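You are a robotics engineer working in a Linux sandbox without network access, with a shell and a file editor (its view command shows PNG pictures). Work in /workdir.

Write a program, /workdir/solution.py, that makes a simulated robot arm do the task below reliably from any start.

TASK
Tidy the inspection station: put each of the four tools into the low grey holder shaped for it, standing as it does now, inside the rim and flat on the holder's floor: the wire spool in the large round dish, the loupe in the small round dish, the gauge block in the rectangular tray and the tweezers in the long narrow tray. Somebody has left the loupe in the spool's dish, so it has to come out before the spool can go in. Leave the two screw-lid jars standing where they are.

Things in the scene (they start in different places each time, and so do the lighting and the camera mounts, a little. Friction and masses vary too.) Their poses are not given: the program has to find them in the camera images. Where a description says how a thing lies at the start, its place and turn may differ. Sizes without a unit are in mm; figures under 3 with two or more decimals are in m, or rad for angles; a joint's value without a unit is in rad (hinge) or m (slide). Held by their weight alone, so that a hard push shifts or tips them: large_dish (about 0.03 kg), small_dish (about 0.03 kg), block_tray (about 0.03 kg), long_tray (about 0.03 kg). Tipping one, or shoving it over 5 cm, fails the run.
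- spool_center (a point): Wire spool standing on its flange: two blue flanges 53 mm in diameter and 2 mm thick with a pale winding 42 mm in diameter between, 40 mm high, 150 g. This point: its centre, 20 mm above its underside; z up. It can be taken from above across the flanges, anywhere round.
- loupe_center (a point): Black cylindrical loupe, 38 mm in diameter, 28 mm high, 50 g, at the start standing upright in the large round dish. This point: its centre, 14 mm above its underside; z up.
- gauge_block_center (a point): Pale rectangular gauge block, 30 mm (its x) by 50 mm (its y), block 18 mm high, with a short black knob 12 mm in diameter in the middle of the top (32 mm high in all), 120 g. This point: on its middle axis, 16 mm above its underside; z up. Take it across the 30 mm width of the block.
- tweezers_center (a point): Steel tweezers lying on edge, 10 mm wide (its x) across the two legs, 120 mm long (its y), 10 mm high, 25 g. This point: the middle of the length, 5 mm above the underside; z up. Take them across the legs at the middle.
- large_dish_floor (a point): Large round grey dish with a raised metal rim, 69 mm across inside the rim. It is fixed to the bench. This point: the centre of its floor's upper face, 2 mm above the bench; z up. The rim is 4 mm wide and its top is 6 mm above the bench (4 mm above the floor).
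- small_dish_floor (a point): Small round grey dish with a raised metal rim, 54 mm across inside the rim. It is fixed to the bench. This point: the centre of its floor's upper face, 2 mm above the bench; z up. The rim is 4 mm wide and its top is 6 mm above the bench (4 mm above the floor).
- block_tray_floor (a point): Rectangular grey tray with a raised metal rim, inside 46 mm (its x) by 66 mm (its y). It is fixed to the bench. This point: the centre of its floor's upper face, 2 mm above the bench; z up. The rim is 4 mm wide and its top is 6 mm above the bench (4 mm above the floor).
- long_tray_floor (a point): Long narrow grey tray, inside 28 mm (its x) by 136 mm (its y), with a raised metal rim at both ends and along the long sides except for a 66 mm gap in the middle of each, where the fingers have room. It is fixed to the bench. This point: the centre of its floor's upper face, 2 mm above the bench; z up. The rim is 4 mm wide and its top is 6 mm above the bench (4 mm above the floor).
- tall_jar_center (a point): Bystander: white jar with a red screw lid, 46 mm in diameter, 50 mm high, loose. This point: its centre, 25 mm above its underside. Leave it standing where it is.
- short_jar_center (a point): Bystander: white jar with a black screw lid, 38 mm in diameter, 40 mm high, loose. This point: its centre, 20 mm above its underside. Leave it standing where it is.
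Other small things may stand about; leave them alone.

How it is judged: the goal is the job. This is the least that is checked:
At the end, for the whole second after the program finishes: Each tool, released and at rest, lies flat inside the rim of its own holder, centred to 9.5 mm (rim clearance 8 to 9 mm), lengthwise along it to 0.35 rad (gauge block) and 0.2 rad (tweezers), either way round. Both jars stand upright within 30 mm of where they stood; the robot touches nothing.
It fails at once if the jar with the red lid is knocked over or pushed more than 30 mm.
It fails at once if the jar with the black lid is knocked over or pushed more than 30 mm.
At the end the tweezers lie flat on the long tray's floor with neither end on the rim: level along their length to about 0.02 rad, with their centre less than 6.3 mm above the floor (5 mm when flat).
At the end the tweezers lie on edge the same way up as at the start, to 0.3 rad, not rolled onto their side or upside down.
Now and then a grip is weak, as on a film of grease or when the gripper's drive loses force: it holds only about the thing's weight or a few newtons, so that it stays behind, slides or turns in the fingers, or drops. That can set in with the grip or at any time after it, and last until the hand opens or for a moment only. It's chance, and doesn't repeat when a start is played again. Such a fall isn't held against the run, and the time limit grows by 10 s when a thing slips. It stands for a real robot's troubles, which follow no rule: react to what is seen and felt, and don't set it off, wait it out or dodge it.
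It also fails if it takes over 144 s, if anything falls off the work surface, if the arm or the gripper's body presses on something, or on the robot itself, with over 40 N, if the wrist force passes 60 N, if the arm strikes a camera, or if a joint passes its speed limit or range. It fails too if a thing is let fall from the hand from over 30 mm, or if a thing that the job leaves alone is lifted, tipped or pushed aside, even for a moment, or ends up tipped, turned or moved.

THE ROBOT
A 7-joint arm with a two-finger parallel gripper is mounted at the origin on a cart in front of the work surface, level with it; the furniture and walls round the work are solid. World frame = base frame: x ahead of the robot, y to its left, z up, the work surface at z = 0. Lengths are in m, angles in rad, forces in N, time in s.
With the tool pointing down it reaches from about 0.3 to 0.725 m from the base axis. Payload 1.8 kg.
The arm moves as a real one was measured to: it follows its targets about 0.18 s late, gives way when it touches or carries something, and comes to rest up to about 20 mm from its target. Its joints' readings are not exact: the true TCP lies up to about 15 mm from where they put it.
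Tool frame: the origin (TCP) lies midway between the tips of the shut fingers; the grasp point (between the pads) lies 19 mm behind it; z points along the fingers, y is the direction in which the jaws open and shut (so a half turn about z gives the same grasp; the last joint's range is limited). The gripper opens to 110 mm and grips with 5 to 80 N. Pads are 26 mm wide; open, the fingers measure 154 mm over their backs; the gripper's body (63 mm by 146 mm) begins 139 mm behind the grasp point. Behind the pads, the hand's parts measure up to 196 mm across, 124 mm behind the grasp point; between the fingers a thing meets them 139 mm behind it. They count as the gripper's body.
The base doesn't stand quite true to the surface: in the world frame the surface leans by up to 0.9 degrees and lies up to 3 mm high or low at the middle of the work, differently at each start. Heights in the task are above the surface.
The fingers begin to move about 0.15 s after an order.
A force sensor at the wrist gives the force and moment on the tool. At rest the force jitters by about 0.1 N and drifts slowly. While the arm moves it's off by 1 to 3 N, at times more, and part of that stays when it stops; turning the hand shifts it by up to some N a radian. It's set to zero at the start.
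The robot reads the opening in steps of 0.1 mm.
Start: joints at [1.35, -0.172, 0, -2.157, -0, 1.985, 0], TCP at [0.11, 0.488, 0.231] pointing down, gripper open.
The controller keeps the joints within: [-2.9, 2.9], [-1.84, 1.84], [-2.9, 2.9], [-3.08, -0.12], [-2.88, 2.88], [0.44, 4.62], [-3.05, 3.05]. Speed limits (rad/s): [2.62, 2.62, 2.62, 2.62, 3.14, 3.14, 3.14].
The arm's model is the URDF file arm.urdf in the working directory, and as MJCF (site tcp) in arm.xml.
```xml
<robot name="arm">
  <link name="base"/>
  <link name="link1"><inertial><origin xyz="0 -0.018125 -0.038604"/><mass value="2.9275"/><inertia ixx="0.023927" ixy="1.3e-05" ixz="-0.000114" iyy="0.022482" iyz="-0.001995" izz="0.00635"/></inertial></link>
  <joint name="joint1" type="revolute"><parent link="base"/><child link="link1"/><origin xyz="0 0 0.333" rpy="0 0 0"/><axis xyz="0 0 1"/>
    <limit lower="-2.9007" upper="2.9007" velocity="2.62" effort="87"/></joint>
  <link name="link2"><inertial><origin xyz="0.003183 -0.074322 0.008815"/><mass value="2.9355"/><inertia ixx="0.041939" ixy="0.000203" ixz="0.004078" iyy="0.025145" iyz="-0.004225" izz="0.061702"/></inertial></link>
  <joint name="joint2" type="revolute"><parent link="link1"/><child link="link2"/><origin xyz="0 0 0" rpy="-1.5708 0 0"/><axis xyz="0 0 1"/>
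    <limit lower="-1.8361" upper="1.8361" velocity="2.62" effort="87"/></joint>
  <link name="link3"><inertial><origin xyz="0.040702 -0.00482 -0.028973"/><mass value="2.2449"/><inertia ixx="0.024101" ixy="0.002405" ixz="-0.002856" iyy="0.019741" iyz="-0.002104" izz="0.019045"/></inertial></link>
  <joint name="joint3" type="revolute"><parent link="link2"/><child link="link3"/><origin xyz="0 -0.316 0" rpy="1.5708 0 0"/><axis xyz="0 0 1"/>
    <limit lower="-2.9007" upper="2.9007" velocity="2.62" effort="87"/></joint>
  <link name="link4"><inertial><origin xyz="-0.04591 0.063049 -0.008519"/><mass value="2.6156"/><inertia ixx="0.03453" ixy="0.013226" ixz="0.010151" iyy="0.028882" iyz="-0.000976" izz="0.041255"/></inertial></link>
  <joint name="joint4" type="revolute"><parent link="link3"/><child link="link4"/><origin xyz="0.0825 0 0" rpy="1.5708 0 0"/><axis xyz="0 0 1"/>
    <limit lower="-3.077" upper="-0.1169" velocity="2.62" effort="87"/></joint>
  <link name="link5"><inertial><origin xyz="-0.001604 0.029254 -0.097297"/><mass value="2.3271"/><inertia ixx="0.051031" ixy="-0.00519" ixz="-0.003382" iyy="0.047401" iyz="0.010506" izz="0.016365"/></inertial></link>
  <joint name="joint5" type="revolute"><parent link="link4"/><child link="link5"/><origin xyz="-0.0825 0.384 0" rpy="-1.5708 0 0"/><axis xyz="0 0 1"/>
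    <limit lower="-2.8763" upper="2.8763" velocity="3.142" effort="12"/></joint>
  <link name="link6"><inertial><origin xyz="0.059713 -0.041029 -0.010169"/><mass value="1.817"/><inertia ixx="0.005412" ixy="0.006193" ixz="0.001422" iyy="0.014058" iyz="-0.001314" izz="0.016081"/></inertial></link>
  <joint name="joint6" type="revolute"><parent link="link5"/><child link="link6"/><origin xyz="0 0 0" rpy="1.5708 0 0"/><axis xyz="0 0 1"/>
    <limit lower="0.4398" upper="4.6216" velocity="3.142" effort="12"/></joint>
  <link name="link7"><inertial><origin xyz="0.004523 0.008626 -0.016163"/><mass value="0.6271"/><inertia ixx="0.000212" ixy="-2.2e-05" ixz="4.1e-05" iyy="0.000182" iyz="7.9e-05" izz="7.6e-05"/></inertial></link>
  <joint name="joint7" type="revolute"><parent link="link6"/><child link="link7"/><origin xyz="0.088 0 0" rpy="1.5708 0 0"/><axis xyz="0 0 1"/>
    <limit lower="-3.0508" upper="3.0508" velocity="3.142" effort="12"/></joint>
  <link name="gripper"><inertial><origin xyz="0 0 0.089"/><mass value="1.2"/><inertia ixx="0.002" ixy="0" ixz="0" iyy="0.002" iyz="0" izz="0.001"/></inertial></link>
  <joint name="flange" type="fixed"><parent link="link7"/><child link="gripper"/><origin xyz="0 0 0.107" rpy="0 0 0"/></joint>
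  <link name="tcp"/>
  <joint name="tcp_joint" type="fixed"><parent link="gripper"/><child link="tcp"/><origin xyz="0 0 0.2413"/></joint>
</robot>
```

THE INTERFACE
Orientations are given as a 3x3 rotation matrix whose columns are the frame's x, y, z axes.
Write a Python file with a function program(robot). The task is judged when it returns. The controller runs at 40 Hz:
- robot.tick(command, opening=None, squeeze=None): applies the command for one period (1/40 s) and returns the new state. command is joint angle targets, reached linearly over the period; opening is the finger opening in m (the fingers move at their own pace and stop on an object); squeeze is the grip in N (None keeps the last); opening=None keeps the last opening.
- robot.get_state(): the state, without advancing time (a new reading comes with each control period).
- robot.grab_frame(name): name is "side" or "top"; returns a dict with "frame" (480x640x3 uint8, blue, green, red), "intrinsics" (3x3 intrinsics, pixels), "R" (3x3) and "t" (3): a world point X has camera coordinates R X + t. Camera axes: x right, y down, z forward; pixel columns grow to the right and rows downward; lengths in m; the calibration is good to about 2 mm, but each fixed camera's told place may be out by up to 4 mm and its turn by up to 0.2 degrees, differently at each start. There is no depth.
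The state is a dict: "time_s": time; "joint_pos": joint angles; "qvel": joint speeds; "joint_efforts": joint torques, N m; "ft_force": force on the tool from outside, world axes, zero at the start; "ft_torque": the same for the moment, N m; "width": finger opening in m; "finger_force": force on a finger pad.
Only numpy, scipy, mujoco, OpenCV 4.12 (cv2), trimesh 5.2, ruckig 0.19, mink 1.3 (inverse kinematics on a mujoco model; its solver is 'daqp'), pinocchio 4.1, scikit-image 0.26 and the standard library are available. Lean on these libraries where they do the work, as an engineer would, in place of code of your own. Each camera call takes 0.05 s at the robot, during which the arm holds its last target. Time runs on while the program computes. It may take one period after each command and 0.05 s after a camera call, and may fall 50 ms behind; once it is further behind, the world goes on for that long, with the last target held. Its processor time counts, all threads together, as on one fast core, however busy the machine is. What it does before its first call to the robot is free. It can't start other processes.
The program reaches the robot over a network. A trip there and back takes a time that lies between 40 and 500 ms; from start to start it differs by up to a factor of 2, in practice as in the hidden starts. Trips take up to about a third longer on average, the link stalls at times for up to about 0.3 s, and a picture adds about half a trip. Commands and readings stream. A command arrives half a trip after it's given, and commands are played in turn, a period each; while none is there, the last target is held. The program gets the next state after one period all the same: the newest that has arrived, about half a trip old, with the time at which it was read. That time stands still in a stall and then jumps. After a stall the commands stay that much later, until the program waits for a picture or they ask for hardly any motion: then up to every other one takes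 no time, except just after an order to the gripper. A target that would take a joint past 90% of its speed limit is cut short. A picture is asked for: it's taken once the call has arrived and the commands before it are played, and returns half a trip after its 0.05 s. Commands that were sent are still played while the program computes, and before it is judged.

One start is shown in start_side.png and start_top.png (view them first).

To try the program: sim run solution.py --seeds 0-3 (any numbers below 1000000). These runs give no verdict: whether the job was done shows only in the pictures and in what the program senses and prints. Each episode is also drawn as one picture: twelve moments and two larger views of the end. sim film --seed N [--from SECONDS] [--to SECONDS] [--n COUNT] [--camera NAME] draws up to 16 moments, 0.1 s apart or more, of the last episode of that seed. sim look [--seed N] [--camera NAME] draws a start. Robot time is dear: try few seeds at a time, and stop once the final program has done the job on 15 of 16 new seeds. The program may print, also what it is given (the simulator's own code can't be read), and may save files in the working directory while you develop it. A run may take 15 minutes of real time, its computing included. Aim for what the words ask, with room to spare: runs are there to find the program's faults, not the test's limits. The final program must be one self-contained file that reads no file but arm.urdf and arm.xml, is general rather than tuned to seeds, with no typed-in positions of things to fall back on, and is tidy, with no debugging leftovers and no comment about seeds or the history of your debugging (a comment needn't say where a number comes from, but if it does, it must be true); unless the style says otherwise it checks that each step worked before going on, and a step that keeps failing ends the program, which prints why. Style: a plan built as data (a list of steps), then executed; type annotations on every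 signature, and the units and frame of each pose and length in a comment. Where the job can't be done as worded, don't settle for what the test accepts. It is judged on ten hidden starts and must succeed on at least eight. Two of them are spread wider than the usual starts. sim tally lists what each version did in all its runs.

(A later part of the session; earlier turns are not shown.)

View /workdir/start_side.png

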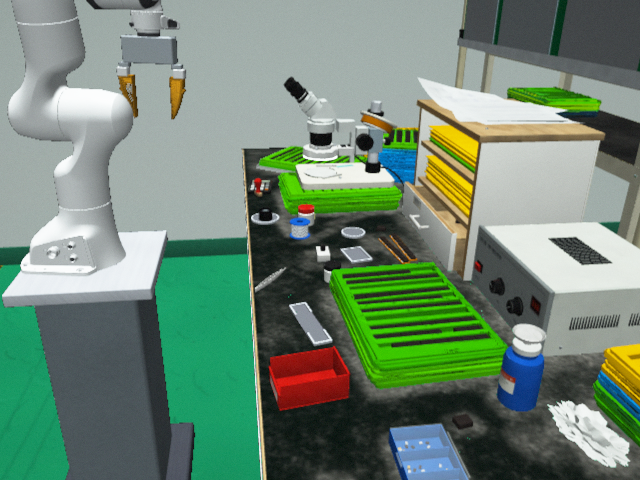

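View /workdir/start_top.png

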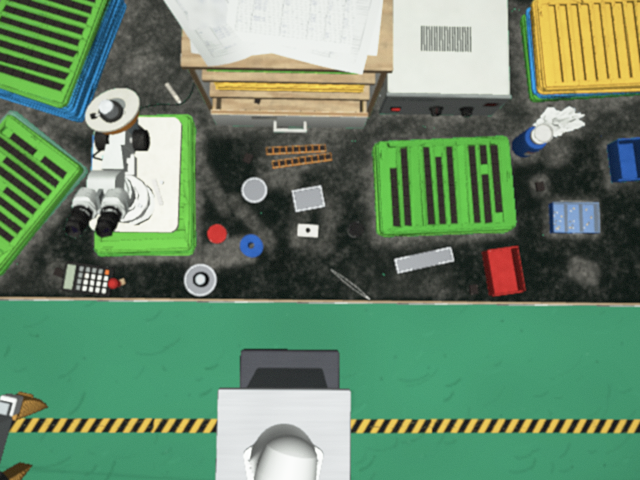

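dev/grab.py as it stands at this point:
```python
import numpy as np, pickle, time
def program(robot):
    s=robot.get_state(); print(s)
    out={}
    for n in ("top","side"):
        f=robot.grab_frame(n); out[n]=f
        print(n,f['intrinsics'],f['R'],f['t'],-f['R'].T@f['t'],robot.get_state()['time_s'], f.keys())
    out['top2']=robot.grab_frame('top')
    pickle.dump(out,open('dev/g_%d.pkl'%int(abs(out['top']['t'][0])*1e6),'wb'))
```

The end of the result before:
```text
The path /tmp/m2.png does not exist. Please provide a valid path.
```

```bash
cd /workdir; rm -rf dev/looks pics/* dev/g_*; mkdir -p dev/stills; cat > dev/grab.py <<'E'
import numpy as np, pickle, time
def program(robot):
    out={'top':[],'side':[]}; ts=[]
    for n in ("top","side","top","side","top"):
        out[n].append(robot.grab_frame(n)); ts.append(round(robot.get_state()['time_s'],2))
    k=int(abs(out['top'][0]['t'][0]+1)*1e6)
    print(k,ts,[(-out[n][0]['R'].T@out[n][0]['t']).round(3) for n in out],[out[n][0]['intrinsics'][0,0].round() for n in out])
    pickle.dump(out,open('dev/stills/g_%d.pkl'%k,'wb'))
E
sim run dev/grab.py --seeds 0-19 > dev/stills.log; grep -v peaks dev/stills.log | grep -v printed
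python - <<'E'
import re,os
t=open('dev/stills.log').read()
for s,k in re.findall(r'seed (\d+):.*?printed:\s+(\d+)',t,re.S): os.rename(f'dev/stills/g_{k}.pkl',f'dev/stills/{s}.pkl')
E
cat > dev/ortho.py <<'E'
import cv2,numpy as np,pickle
def ortho(f,img,z=0,res=0.001,xr=(0.28,0.80),yr=(-0.45,0.45)):
    xs=np.arange(xr[1],xr[0],-res); ys=np.arange(yr[1],yr[0],-res)
    X,Y=np.meshgrid(xs,ys,indexing='ij'); P=np.stack([X,Y,0*X+z],-1)@f['R'].T+f['t']; P=P@f['intrinsics'].T
    return cv2.remap(img,(P[...,0]/P[...,2]).astype('f4'),(P[...,1]/P[...,2]).astype('f4'),cv2.INTER_CUBIC)
if __name__=='__main__':
  for k in range(3):
    ims=[]
    for s in range(6*k,6*k+6):
        d=pickle.load(open(f'dev/stills/{s}.pkl','rb'))
        im=np.mean([f['frame'] for f in d['top']],0).astype('f4')
        o=ortho(d['top'][0],im); ims.append((255*(np.clip(o,0,255)/255)**0.7).astype('u1'))
    cv2.imwrite(f'/tmp/m{k}.png',np.vstack([np.hstack(ims[i:i+2]) for i in range(0,6,2)]))
E
python dev/ortho.py
```

View /tmp/m0.png

View /tmp/m2.png

```text
seed 0: ran (2.4 s)
    963227 [0.16, 0.38, 0.6, 0.82, 1.04] [array([ 0.391, -0.044,  1.359]), array([ 0.342, -1.262,  0.543])] [np.float64(549.0), np.float64(558.0)]
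seed 1: ran (2.54 s)
    955105 [0.18, 0.39, 0.62, 0.93, 1.18] [array([ 0.41 , -0.043,  1.355]), array([ 0.366, -1.252,  0.576])] [np.float64(549.0), np.float64(558.0)]
seed 2: ran (2.72 s)
    967882 [0.26, 0.53, 0.78, 1.08, 1.33] [array([ 0.374, -0.065,  1.379]), array([ 0.362, -1.264,  0.554])] [np.float64(549.0), np.float64(558.0)]
seed 3: ran (2.55 s)
    960501 [0.18, 0.42, 0.7, 0.94, 1.18] [array([ 0.373, -0.057,  1.371]), array([ 0.333, -1.264,  0.554])] [np.float64(549.0), np.float64(558.0)]
seed 4: ran (2.73 s)
    961834 [0.22, 0.53, 0.79, 1.08, 1.35] [array([ 0.407, -0.041,  1.355]), array([ 0.354, -1.249,  0.582])] [np.float64(549.0), np.float64(558.0)]
seed 5: ran (2.46 s)
    960074 [0.12, 0.5, 0.69, 0.88, 1.1] [array([ 0.368, -0.062,  1.381]), array([ 0.372, -1.269,  0.541])] [np.float64(549.0), np.float64(558.0)]
seed 6: ran (2.74 s)
    932543 [0.17, 0.43, 0.68, 0.92, 1.38] [array([ 0.391, -0.066,  1.381]), array([ 0.351, -1.267,  0.575])] [np.float64(549.0), np.float64(558.0)]
seed 7: ran (2.3 s)
    935869 [0.16, 0.35, 0.53, 0.76, 0.95] [array([ 0.385, -0.049,  1.349]), array([ 0.34 , -1.284,  0.528])] [np.float64(549.0), np.float64(558.0)]
seed 8: ran (2.69 s)
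    955571 [0.22, 0.49, 0.81, 1.06, 1.32] [array([ 0.375, -0.035,  1.371]), array([ 0.373, -1.247,  0.567])] [np.float64(549.0), np.float64(558.0)]
seed 9: ran (2.89 s)
    961741 [0.25, 0.57, 0.85, 1.17, 1.52] [array([ 0.377, -0.043,  1.38 ]), array([ 0.365, -1.274,  0.566])] [np.float64(549.0), np.float64(558.0)]
seed 10: ran (2.78 s)
    946174 [0.21, 0.51, 0.78, 1.12, 1.41] [array([ 0.395, -0.055,  1.386]), array([ 0.362, -1.242,  0.545])] [np.float64(549.0), np.float64(558.0)]
seed 11: ran (2.73 s)
    949824 [0.21, 0.54, 0.81, 1.05, 1.36] [array([ 0.363, -0.04 ,  1.347]), array([ 0.343, -1.257,  0.555])] [np.float64(549.0), np.float64(558.0)]
seed 12: ran (2.57 s)
    932235 [0.16, 0.44, 0.68, 0.97, 1.2] [array([ 0.361, -0.043,  1.382]), array([ 0.36 , -1.268,  0.578])] [np.float64(549.0), np.float64(558.0)]
seed 13: ran (2.57 s)
    969559 [0.17, 0.4, 0.71, 0.94, 1.2] [array([ 0.406, -0.066,  1.36 ]), array([ 0.374, -1.279,  0.549])] [np.float64(549.0), np.float64(558.0)]
seed 14: ran (2.34 s)
    968744 [0.15, 0.38, 0.58, 0.8, 1.0] [array([ 0.36 , -0.043,  1.349]), array([ 0.371, -1.24 ,  0.56 ])] [np.float64(549.0), np.float64(558.0)]
seed 15: ran (2.58 s)
    962287 [0.19, 0.44, 0.7, 0.97, 1.22] [array([ 0.368, -0.077,  1.346]), array([ 0.375, -1.282,  0.549])] [np.float64(549.0), np.float64(558.0)]
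seed 16: ran (2.44 s)
    956450 [0.19, 0.4, 0.62, 0.83, 1.06] [array([ 0.37 , -0.042,  1.385]), array([ 0.377, -1.262,  0.578])] [np.float64(549.0), np.float64(558.0)]
seed 17: ran (2.47 s)
    965692 [0.17, 0.42, 0.63, 0.88, 1.11] [array([ 0.386, -0.053,  1.349]), array([ 0.351, -1.284,  0.554])] [np.float64(549.0), np.float64(558.0)]
seed 18: ran (2.46 s)
    969789 [0.18, 0.41, 0.66, 0.88, 1.1] [array([ 0.346, -0.06 ,  1.377]), array([ 0.34 , -1.262,  0.58 ])] [np.float64(549.0), np.float64(558.0)]
seed 19: ran (2.62 s)
    960926 [0.27, 0.51, 0.77, 0.97, 1.26] [array([ 0.361, -0.066,  1.378]), array([ 0.344, -1.248,  0.543])] [np.float64(549.0), np.float64(558.0)]
20 run
```

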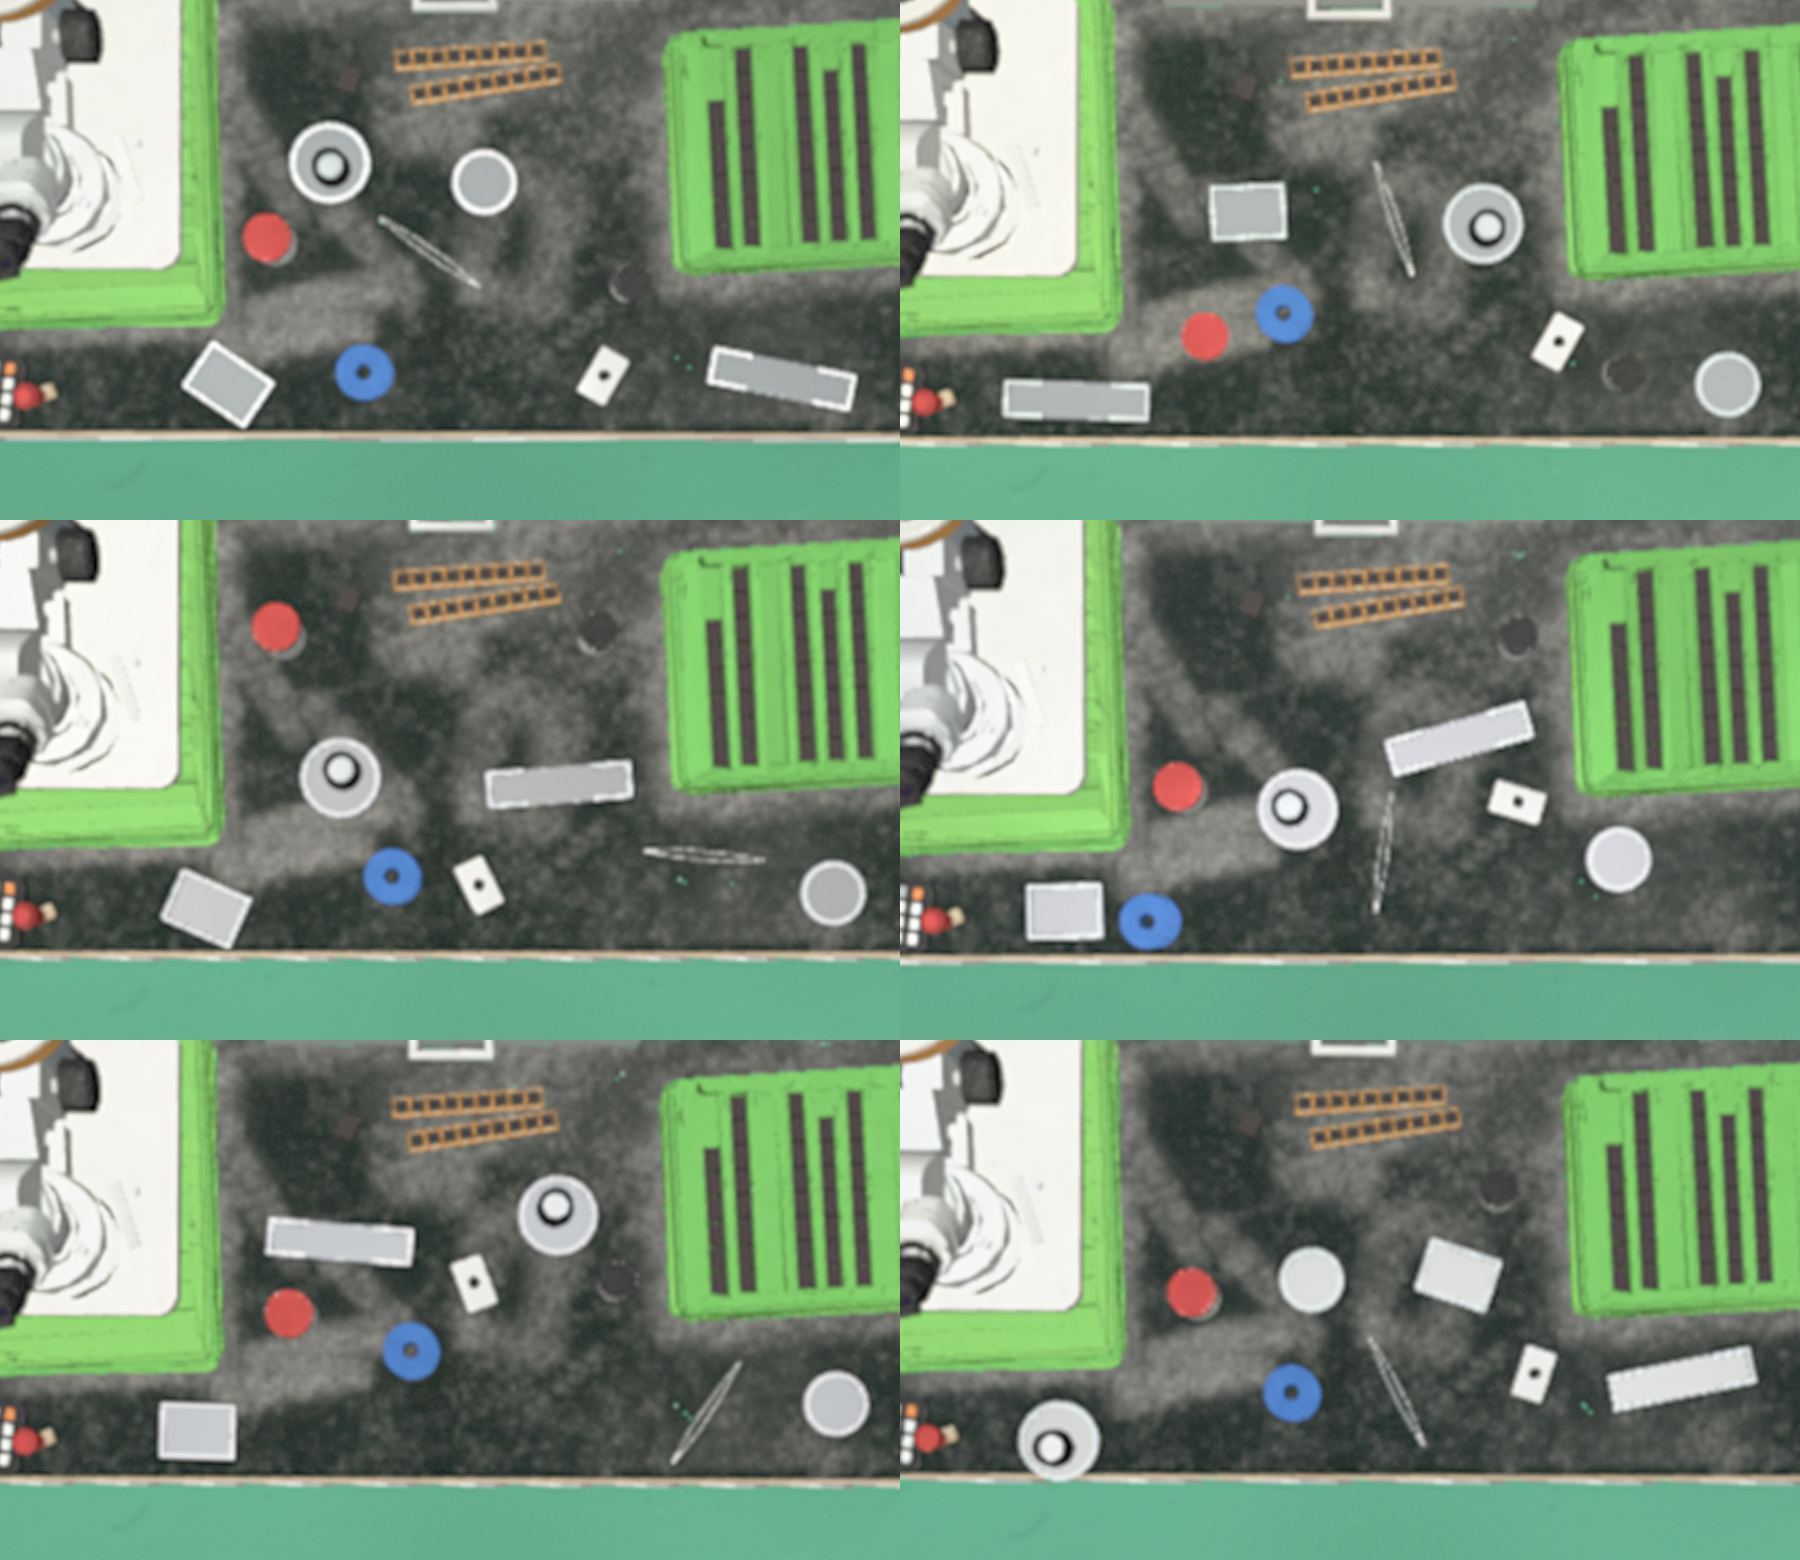

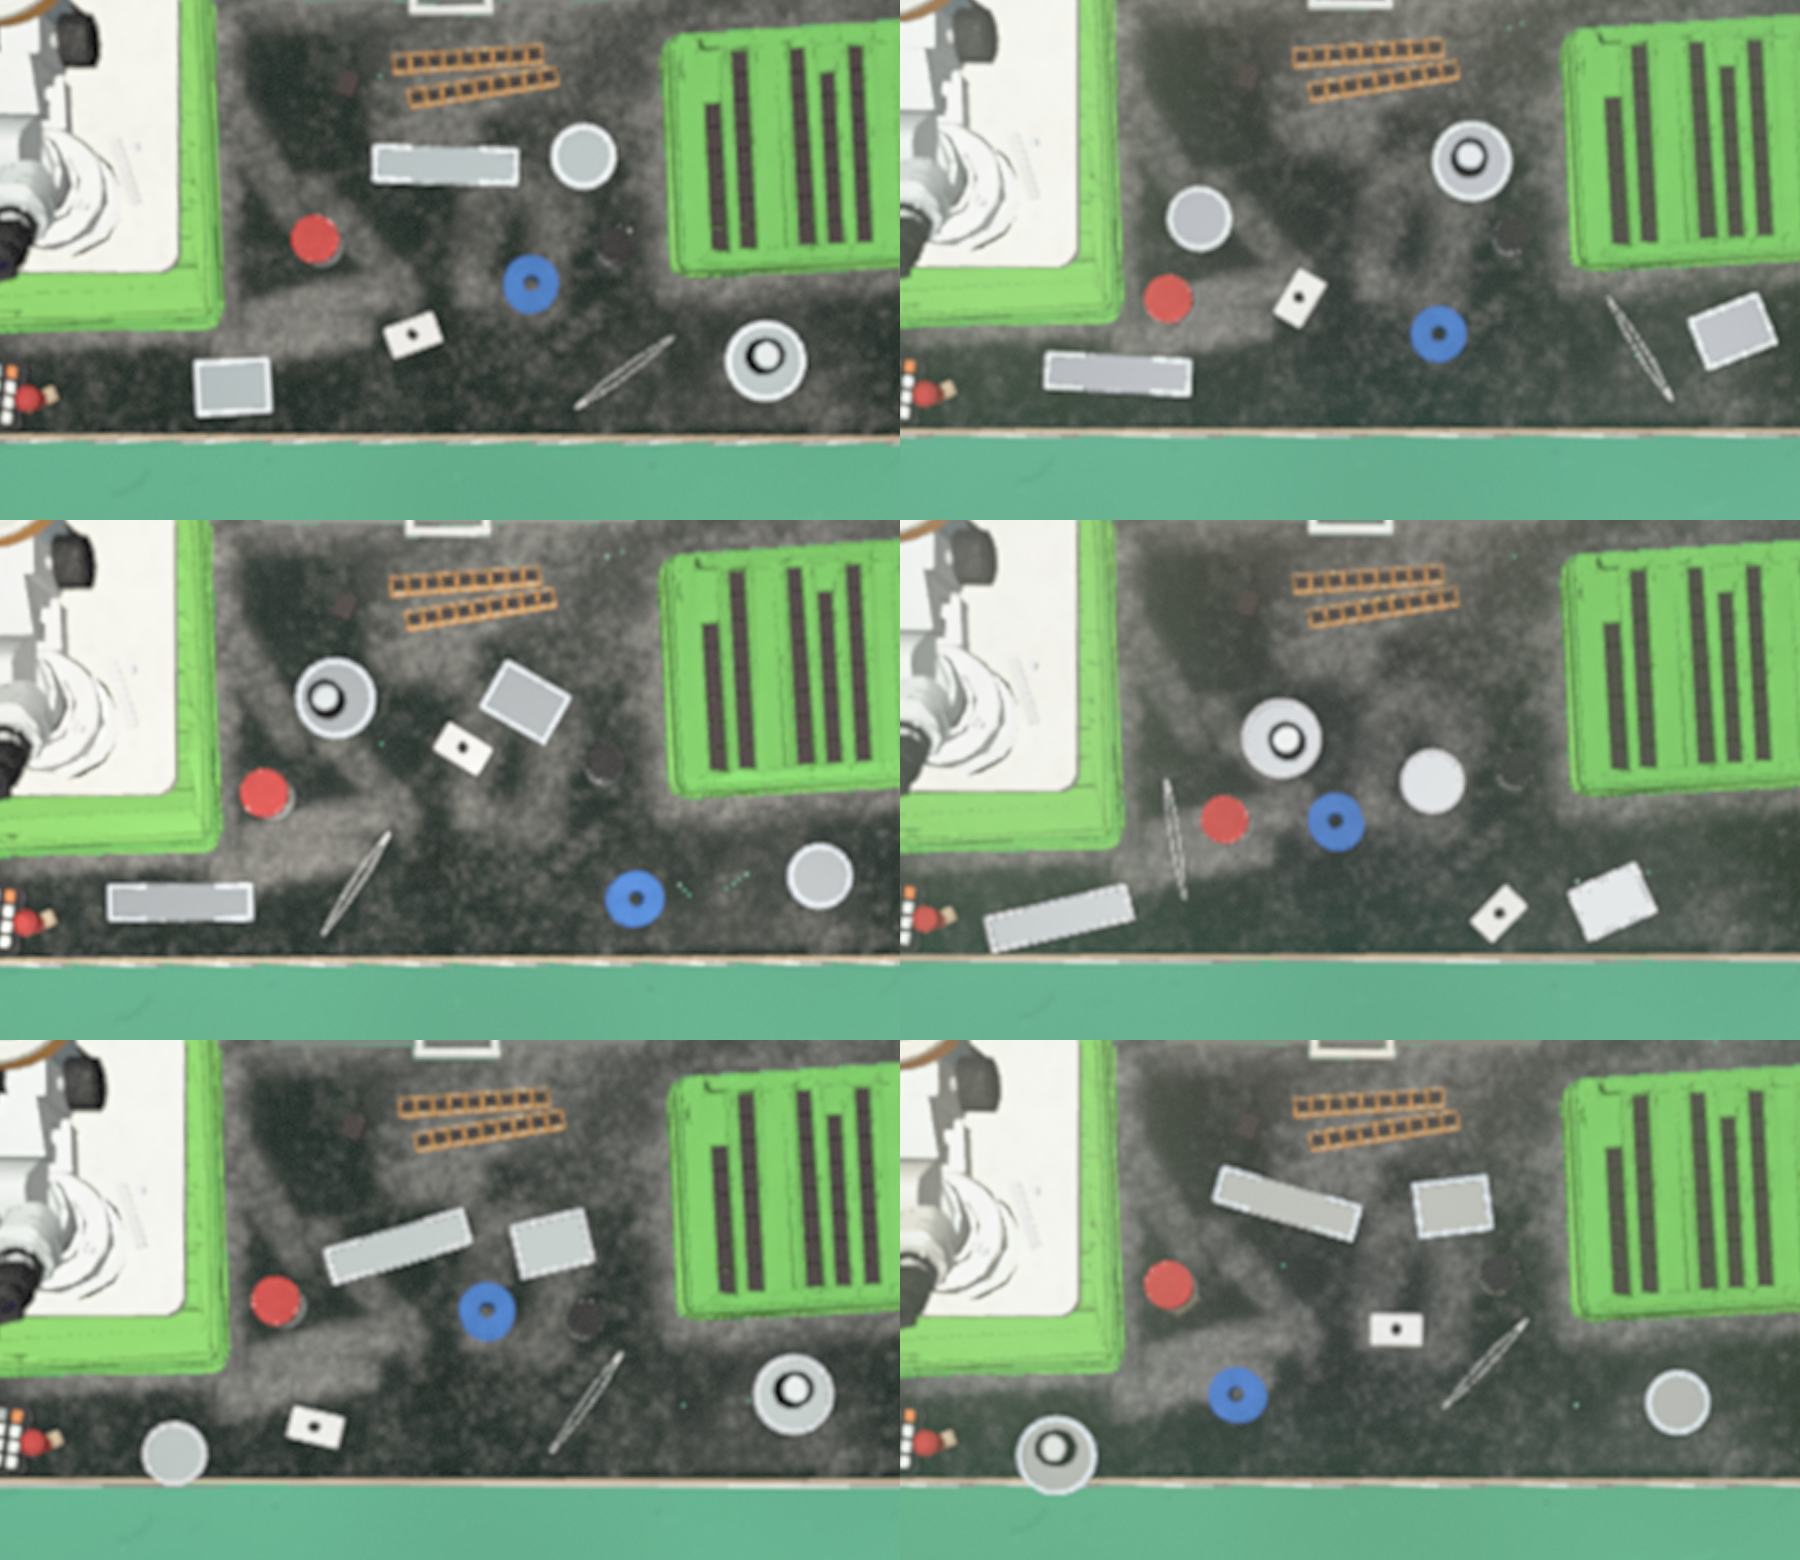

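```bash
cd /workdir; cat > dev/lib.py <<'E'
import numpy as np, mujoco, pickle
from scipy.spatial.transform import Rotation as Rot
M=mujoco.MjModel.from_xml_path('arm.xml'); D=mujoco.MjData(M)
def fk(q):
    D.qpos[:]=q; mujoco.mj_kinematics(M,D); mujoco.mj_comPos(M,D)
    return D.site_xpos[0].copy(), D.site_xmat[0].reshape(3,3).copy()
def jac(q):
    fk(q); J=np.zeros((6,7)); mujoco.mj_jacSite(M,D,J[:3],J[3:],0); return J
def ik(p,R,q):
    q=np.array(q,float)
    for i in range(60):
        pp,RR=fk(q); e=np.r_[p-pp,Rot.from_matrix(R@RR.T).as_rotvec()]
        J=np.vstack([jac(q),np.eye(7)[2]]); dq=np.linalg.solve(J.T@J+1e-5*np.eye(7),J.T@np.r_[e,-q[2]])
        q+=dq*min(1,0.3/max(abs(dq).max(),1e-9))
        if abs(dq).max()<1e-6:break
    return q
def down(yaw,tilt=(0,0,0)):
    return Rot.from_rotvec(tilt).as_matrix()@Rot.from_euler('z',yaw).as_matrix()@np.diag([1.,-1,-1])
class A:
    def __init__(s,r):
        s.r=r; s.st=r.get_state(); s.q=s.st['joint_pos'].copy(); s.log=[]; s.pics=[]
    def tick(s,q,**k):
        s.q=np.array(q); s.st=s.r.tick(s.q,**k); s.log.append((s.q.copy(),s.st))
    def move(s,q,T,**k):
        q0=s.q.copy(); n=int(T*40)
        for i in range(1,n+1):
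            u=i/n; s.tick(q0+(q-q0)*(10*u**3-15*u**4+6*u**5),**k); k={}
    def hold(s,T,**k):
        for i in range(int(T*40)): s.tick(s.q,**k); k={}
    def snap(s):
        a=s.r.grab_frame('top'); b=s.r.grab_frame('side'); s.st=s.r.get_state(); s.pics.append((a,b,s.st,s.q.copy()))
    def save(s,n): pickle.dump((s.log,s.pics),open(n,'wb'))
E
cat dev/lib.py - > dev/e1.py <<'E'
def program(r):
    a=A(r); a.snap()
    P=[((.38,.22,.16),0,(0,0,0),.11),((.45,.1,.12),0,(0,0,0),.0),((.45,.1,.12),1.57,(0,0,0),.11),((.52,.1,.12),0,(0,-.6,0),.11),((.62,-.05,.12),0,(0,-.6,0),.06),
       ((.62,-.05,.12),0,(0,0,0),.06),((.45,-.3,.12),0,(0,0,0),.11),((.45,-.3,.12),-1.57,(0,0,0),.11),((.45,-.3,.12),-1.57,(-.5,0,0),.11),((.45,.0,.12),-1.57,(-.6,0,0),.11),((.45,.0,.12),0,(0,0,0),.11)]
    for p,y,t,o in P:
        q=ik(np.array(p),down(y,t),a.q); a.move(q,max(1.2,abs(q-a.q).max()/1.0),opening=o); a.hold(1.0); a.snap()
        print(np.round((fk(a.st['joint_pos'])[0]-p)*1e3,1),np.round((a.st['joint_pos']-q)*1e3,1),a.st['ft_force'].round(1),q.round(2))
    q0=a.q.copy()
    for d in ([.002,0,0],[.005,0,0],[.01,0,0],[0,0,0],[0,.003,0],[0,.01,0],[0,0,0],[0,0,-.005],[0,0,0]):
        p=np.array([.45,0,.12])+d; a.move(ik(p,down(0),a.q),.2); a.hold(.8); print(d,np.round((fk(a.st['joint_pos'])[0]-[.45,0,.12])*1e3,1))
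    a.save('dev/e1.pkl')
E
sim run dev/e1.py --seeds 0
python - <<'E'
import pickle,cv2,numpy as np
log,pics=pickle.load(open('dev/e1.pkl','rb'))
for k,n in enumerate('ts'):
    ims=[p[k]['frame'][(slice(60,400),slice(60,400))[k],(slice(100,540),slice(100,540))[k]] for p in pics]
    cv2.imwrite(f'/tmp/{n}.png',np.vstack([np.hstack(ims[i:i+4]) for i in range(0,12,4)]))
E
python -c "import matplotlib; print('mpl')"
```

View /tmp/t.png

View /tmp/s.png

```text
seed 0: ran (43.39 s)
  peaks (forces smoothed over 0.04 s; joint_speed as a share of its limit): {'wrist_N': 3.51, 'joint_speed': 0.59}
  printed:
    [-0.  -3.1 -4.5] [  2.3  26.9  -9.8  20.1   0.  -19.9 -16.9] [ 1.5 -1.7 -0.3] [ 0.52 -0.29 -0.   -2.47 -0.    2.18  0.52]
    [-7.1 -2.  -3.7] [  7.9   0.3  -9.7  -6.    0.  -11.6  12.7] [ 1.5 -1.7 -0. ] [ 0.22 -0.17  0.   -2.45 -0.    2.29  0.22]
    [-6.9 -2.  -3.6] [  7.8   0.3  -9.7  -6.   -0.  -11.1  12.5] [-0.3  0.3 -0.1] [ 0.22 -0.17 -0.   -2.45 -0.    2.29 -1.35]
    [ 1.1 -1.9 -9.9] [ 19.   30.3  -9.7  15.2  22.9 -20.5 -22.7] [ 1.5 -1.8  1. ] [ 0.05 -0.21  0.   -2.74 -1.21  3.11  1.26]
    [-63.3 -39.  -47.5] [  5.9  -3.5  -9.7  -5.9 -25.5 -21.5  26.1] [ 1.3 -1.8  1. ] [-0.32  0.03  0.   -2.66 -0.82  3.27  0.53]
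    [-0.9 -2.9 -4.6] [  4.8  -7.2  -0.7 -26.2 -23.6  30.9  24.3] [ 1.5 -1.9 -0.1] [-0.08  0.29  0.   -1.87 -0.    2.16 -0.08]
    [-3.6 -4.5 -5.2] [  1.4  24.7  -3.   22.3 -21.5 -19.7  17.4] [ 1.5 -1.8  0. ] [-0.59  0.06 -0.   -2.18 -0.    2.24 -0.59]
    [-3.3 -3.5 -5.5] [  1.4  24.7  -3.   21.7 -17.  -19.7  -7.3] [-0.2 -3.7 -0. ] [-0.59  0.06  0.   -2.18 -0.    2.24  0.98]
    [-1.7  1.3 -7.6] [  2.   27.1   2.1  20.5  23.  -20.4 -19.6] [-0.3 -3.6  0.9] [-0.38 -0.05  0.   -2.43 -0.75  2.43  1.75]
    [ 0.3  0.3 -4.7] [ -0.2  -3.7  -0.  -18.7 -14.1  24.6   0. ] [-0.2 -3.4  1.2] [ 0.37 -0.01 -0.   -2.35 -0.62  2.02  2.31]
    [-0.8 -2.4 -5.2] [  6.6  29.1  -0.7  22.1 -24.1 -18.6  26.5] [ 1.6 -1.7 -0.2] [-0.   -0.2  -0.   -2.49 -0.    2.29  0.  ]
    [0.002, 0, 0] [-0.2 -2.4 -5.1]
    [0.005, 0, 0] [ 0.6 -2.4 -4.9]
    [0.01, 0, 0] [ 2.4 -2.3 -4. ]
    [0, 0, 0] [ 0.4 -2.3 -5.6]
    [0, 0.003, 0] [ 0.3 -2.3 -5.6]
    [0, 0.01, 0] [ 0.4  3.3 -5.6]
    [0, 0, 0] [ 0.4 -1.6 -5.6]
    [0, 0, -0.005] [-2.  -1.6 -8.8]
    [0, 0, 0] [-1.  -1.6 -6.6]
seed 0 drawn, picture: /workdir/pics/film_22_0.png
1 run
Traceback (most recent call last):
  File "<string>", line 1, in <module>
    import matplotlib; print('mpl')
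    ^^^^^^^^^^^^^^^^^
ModuleNotFoundError: No module named 'matplotlib'
```

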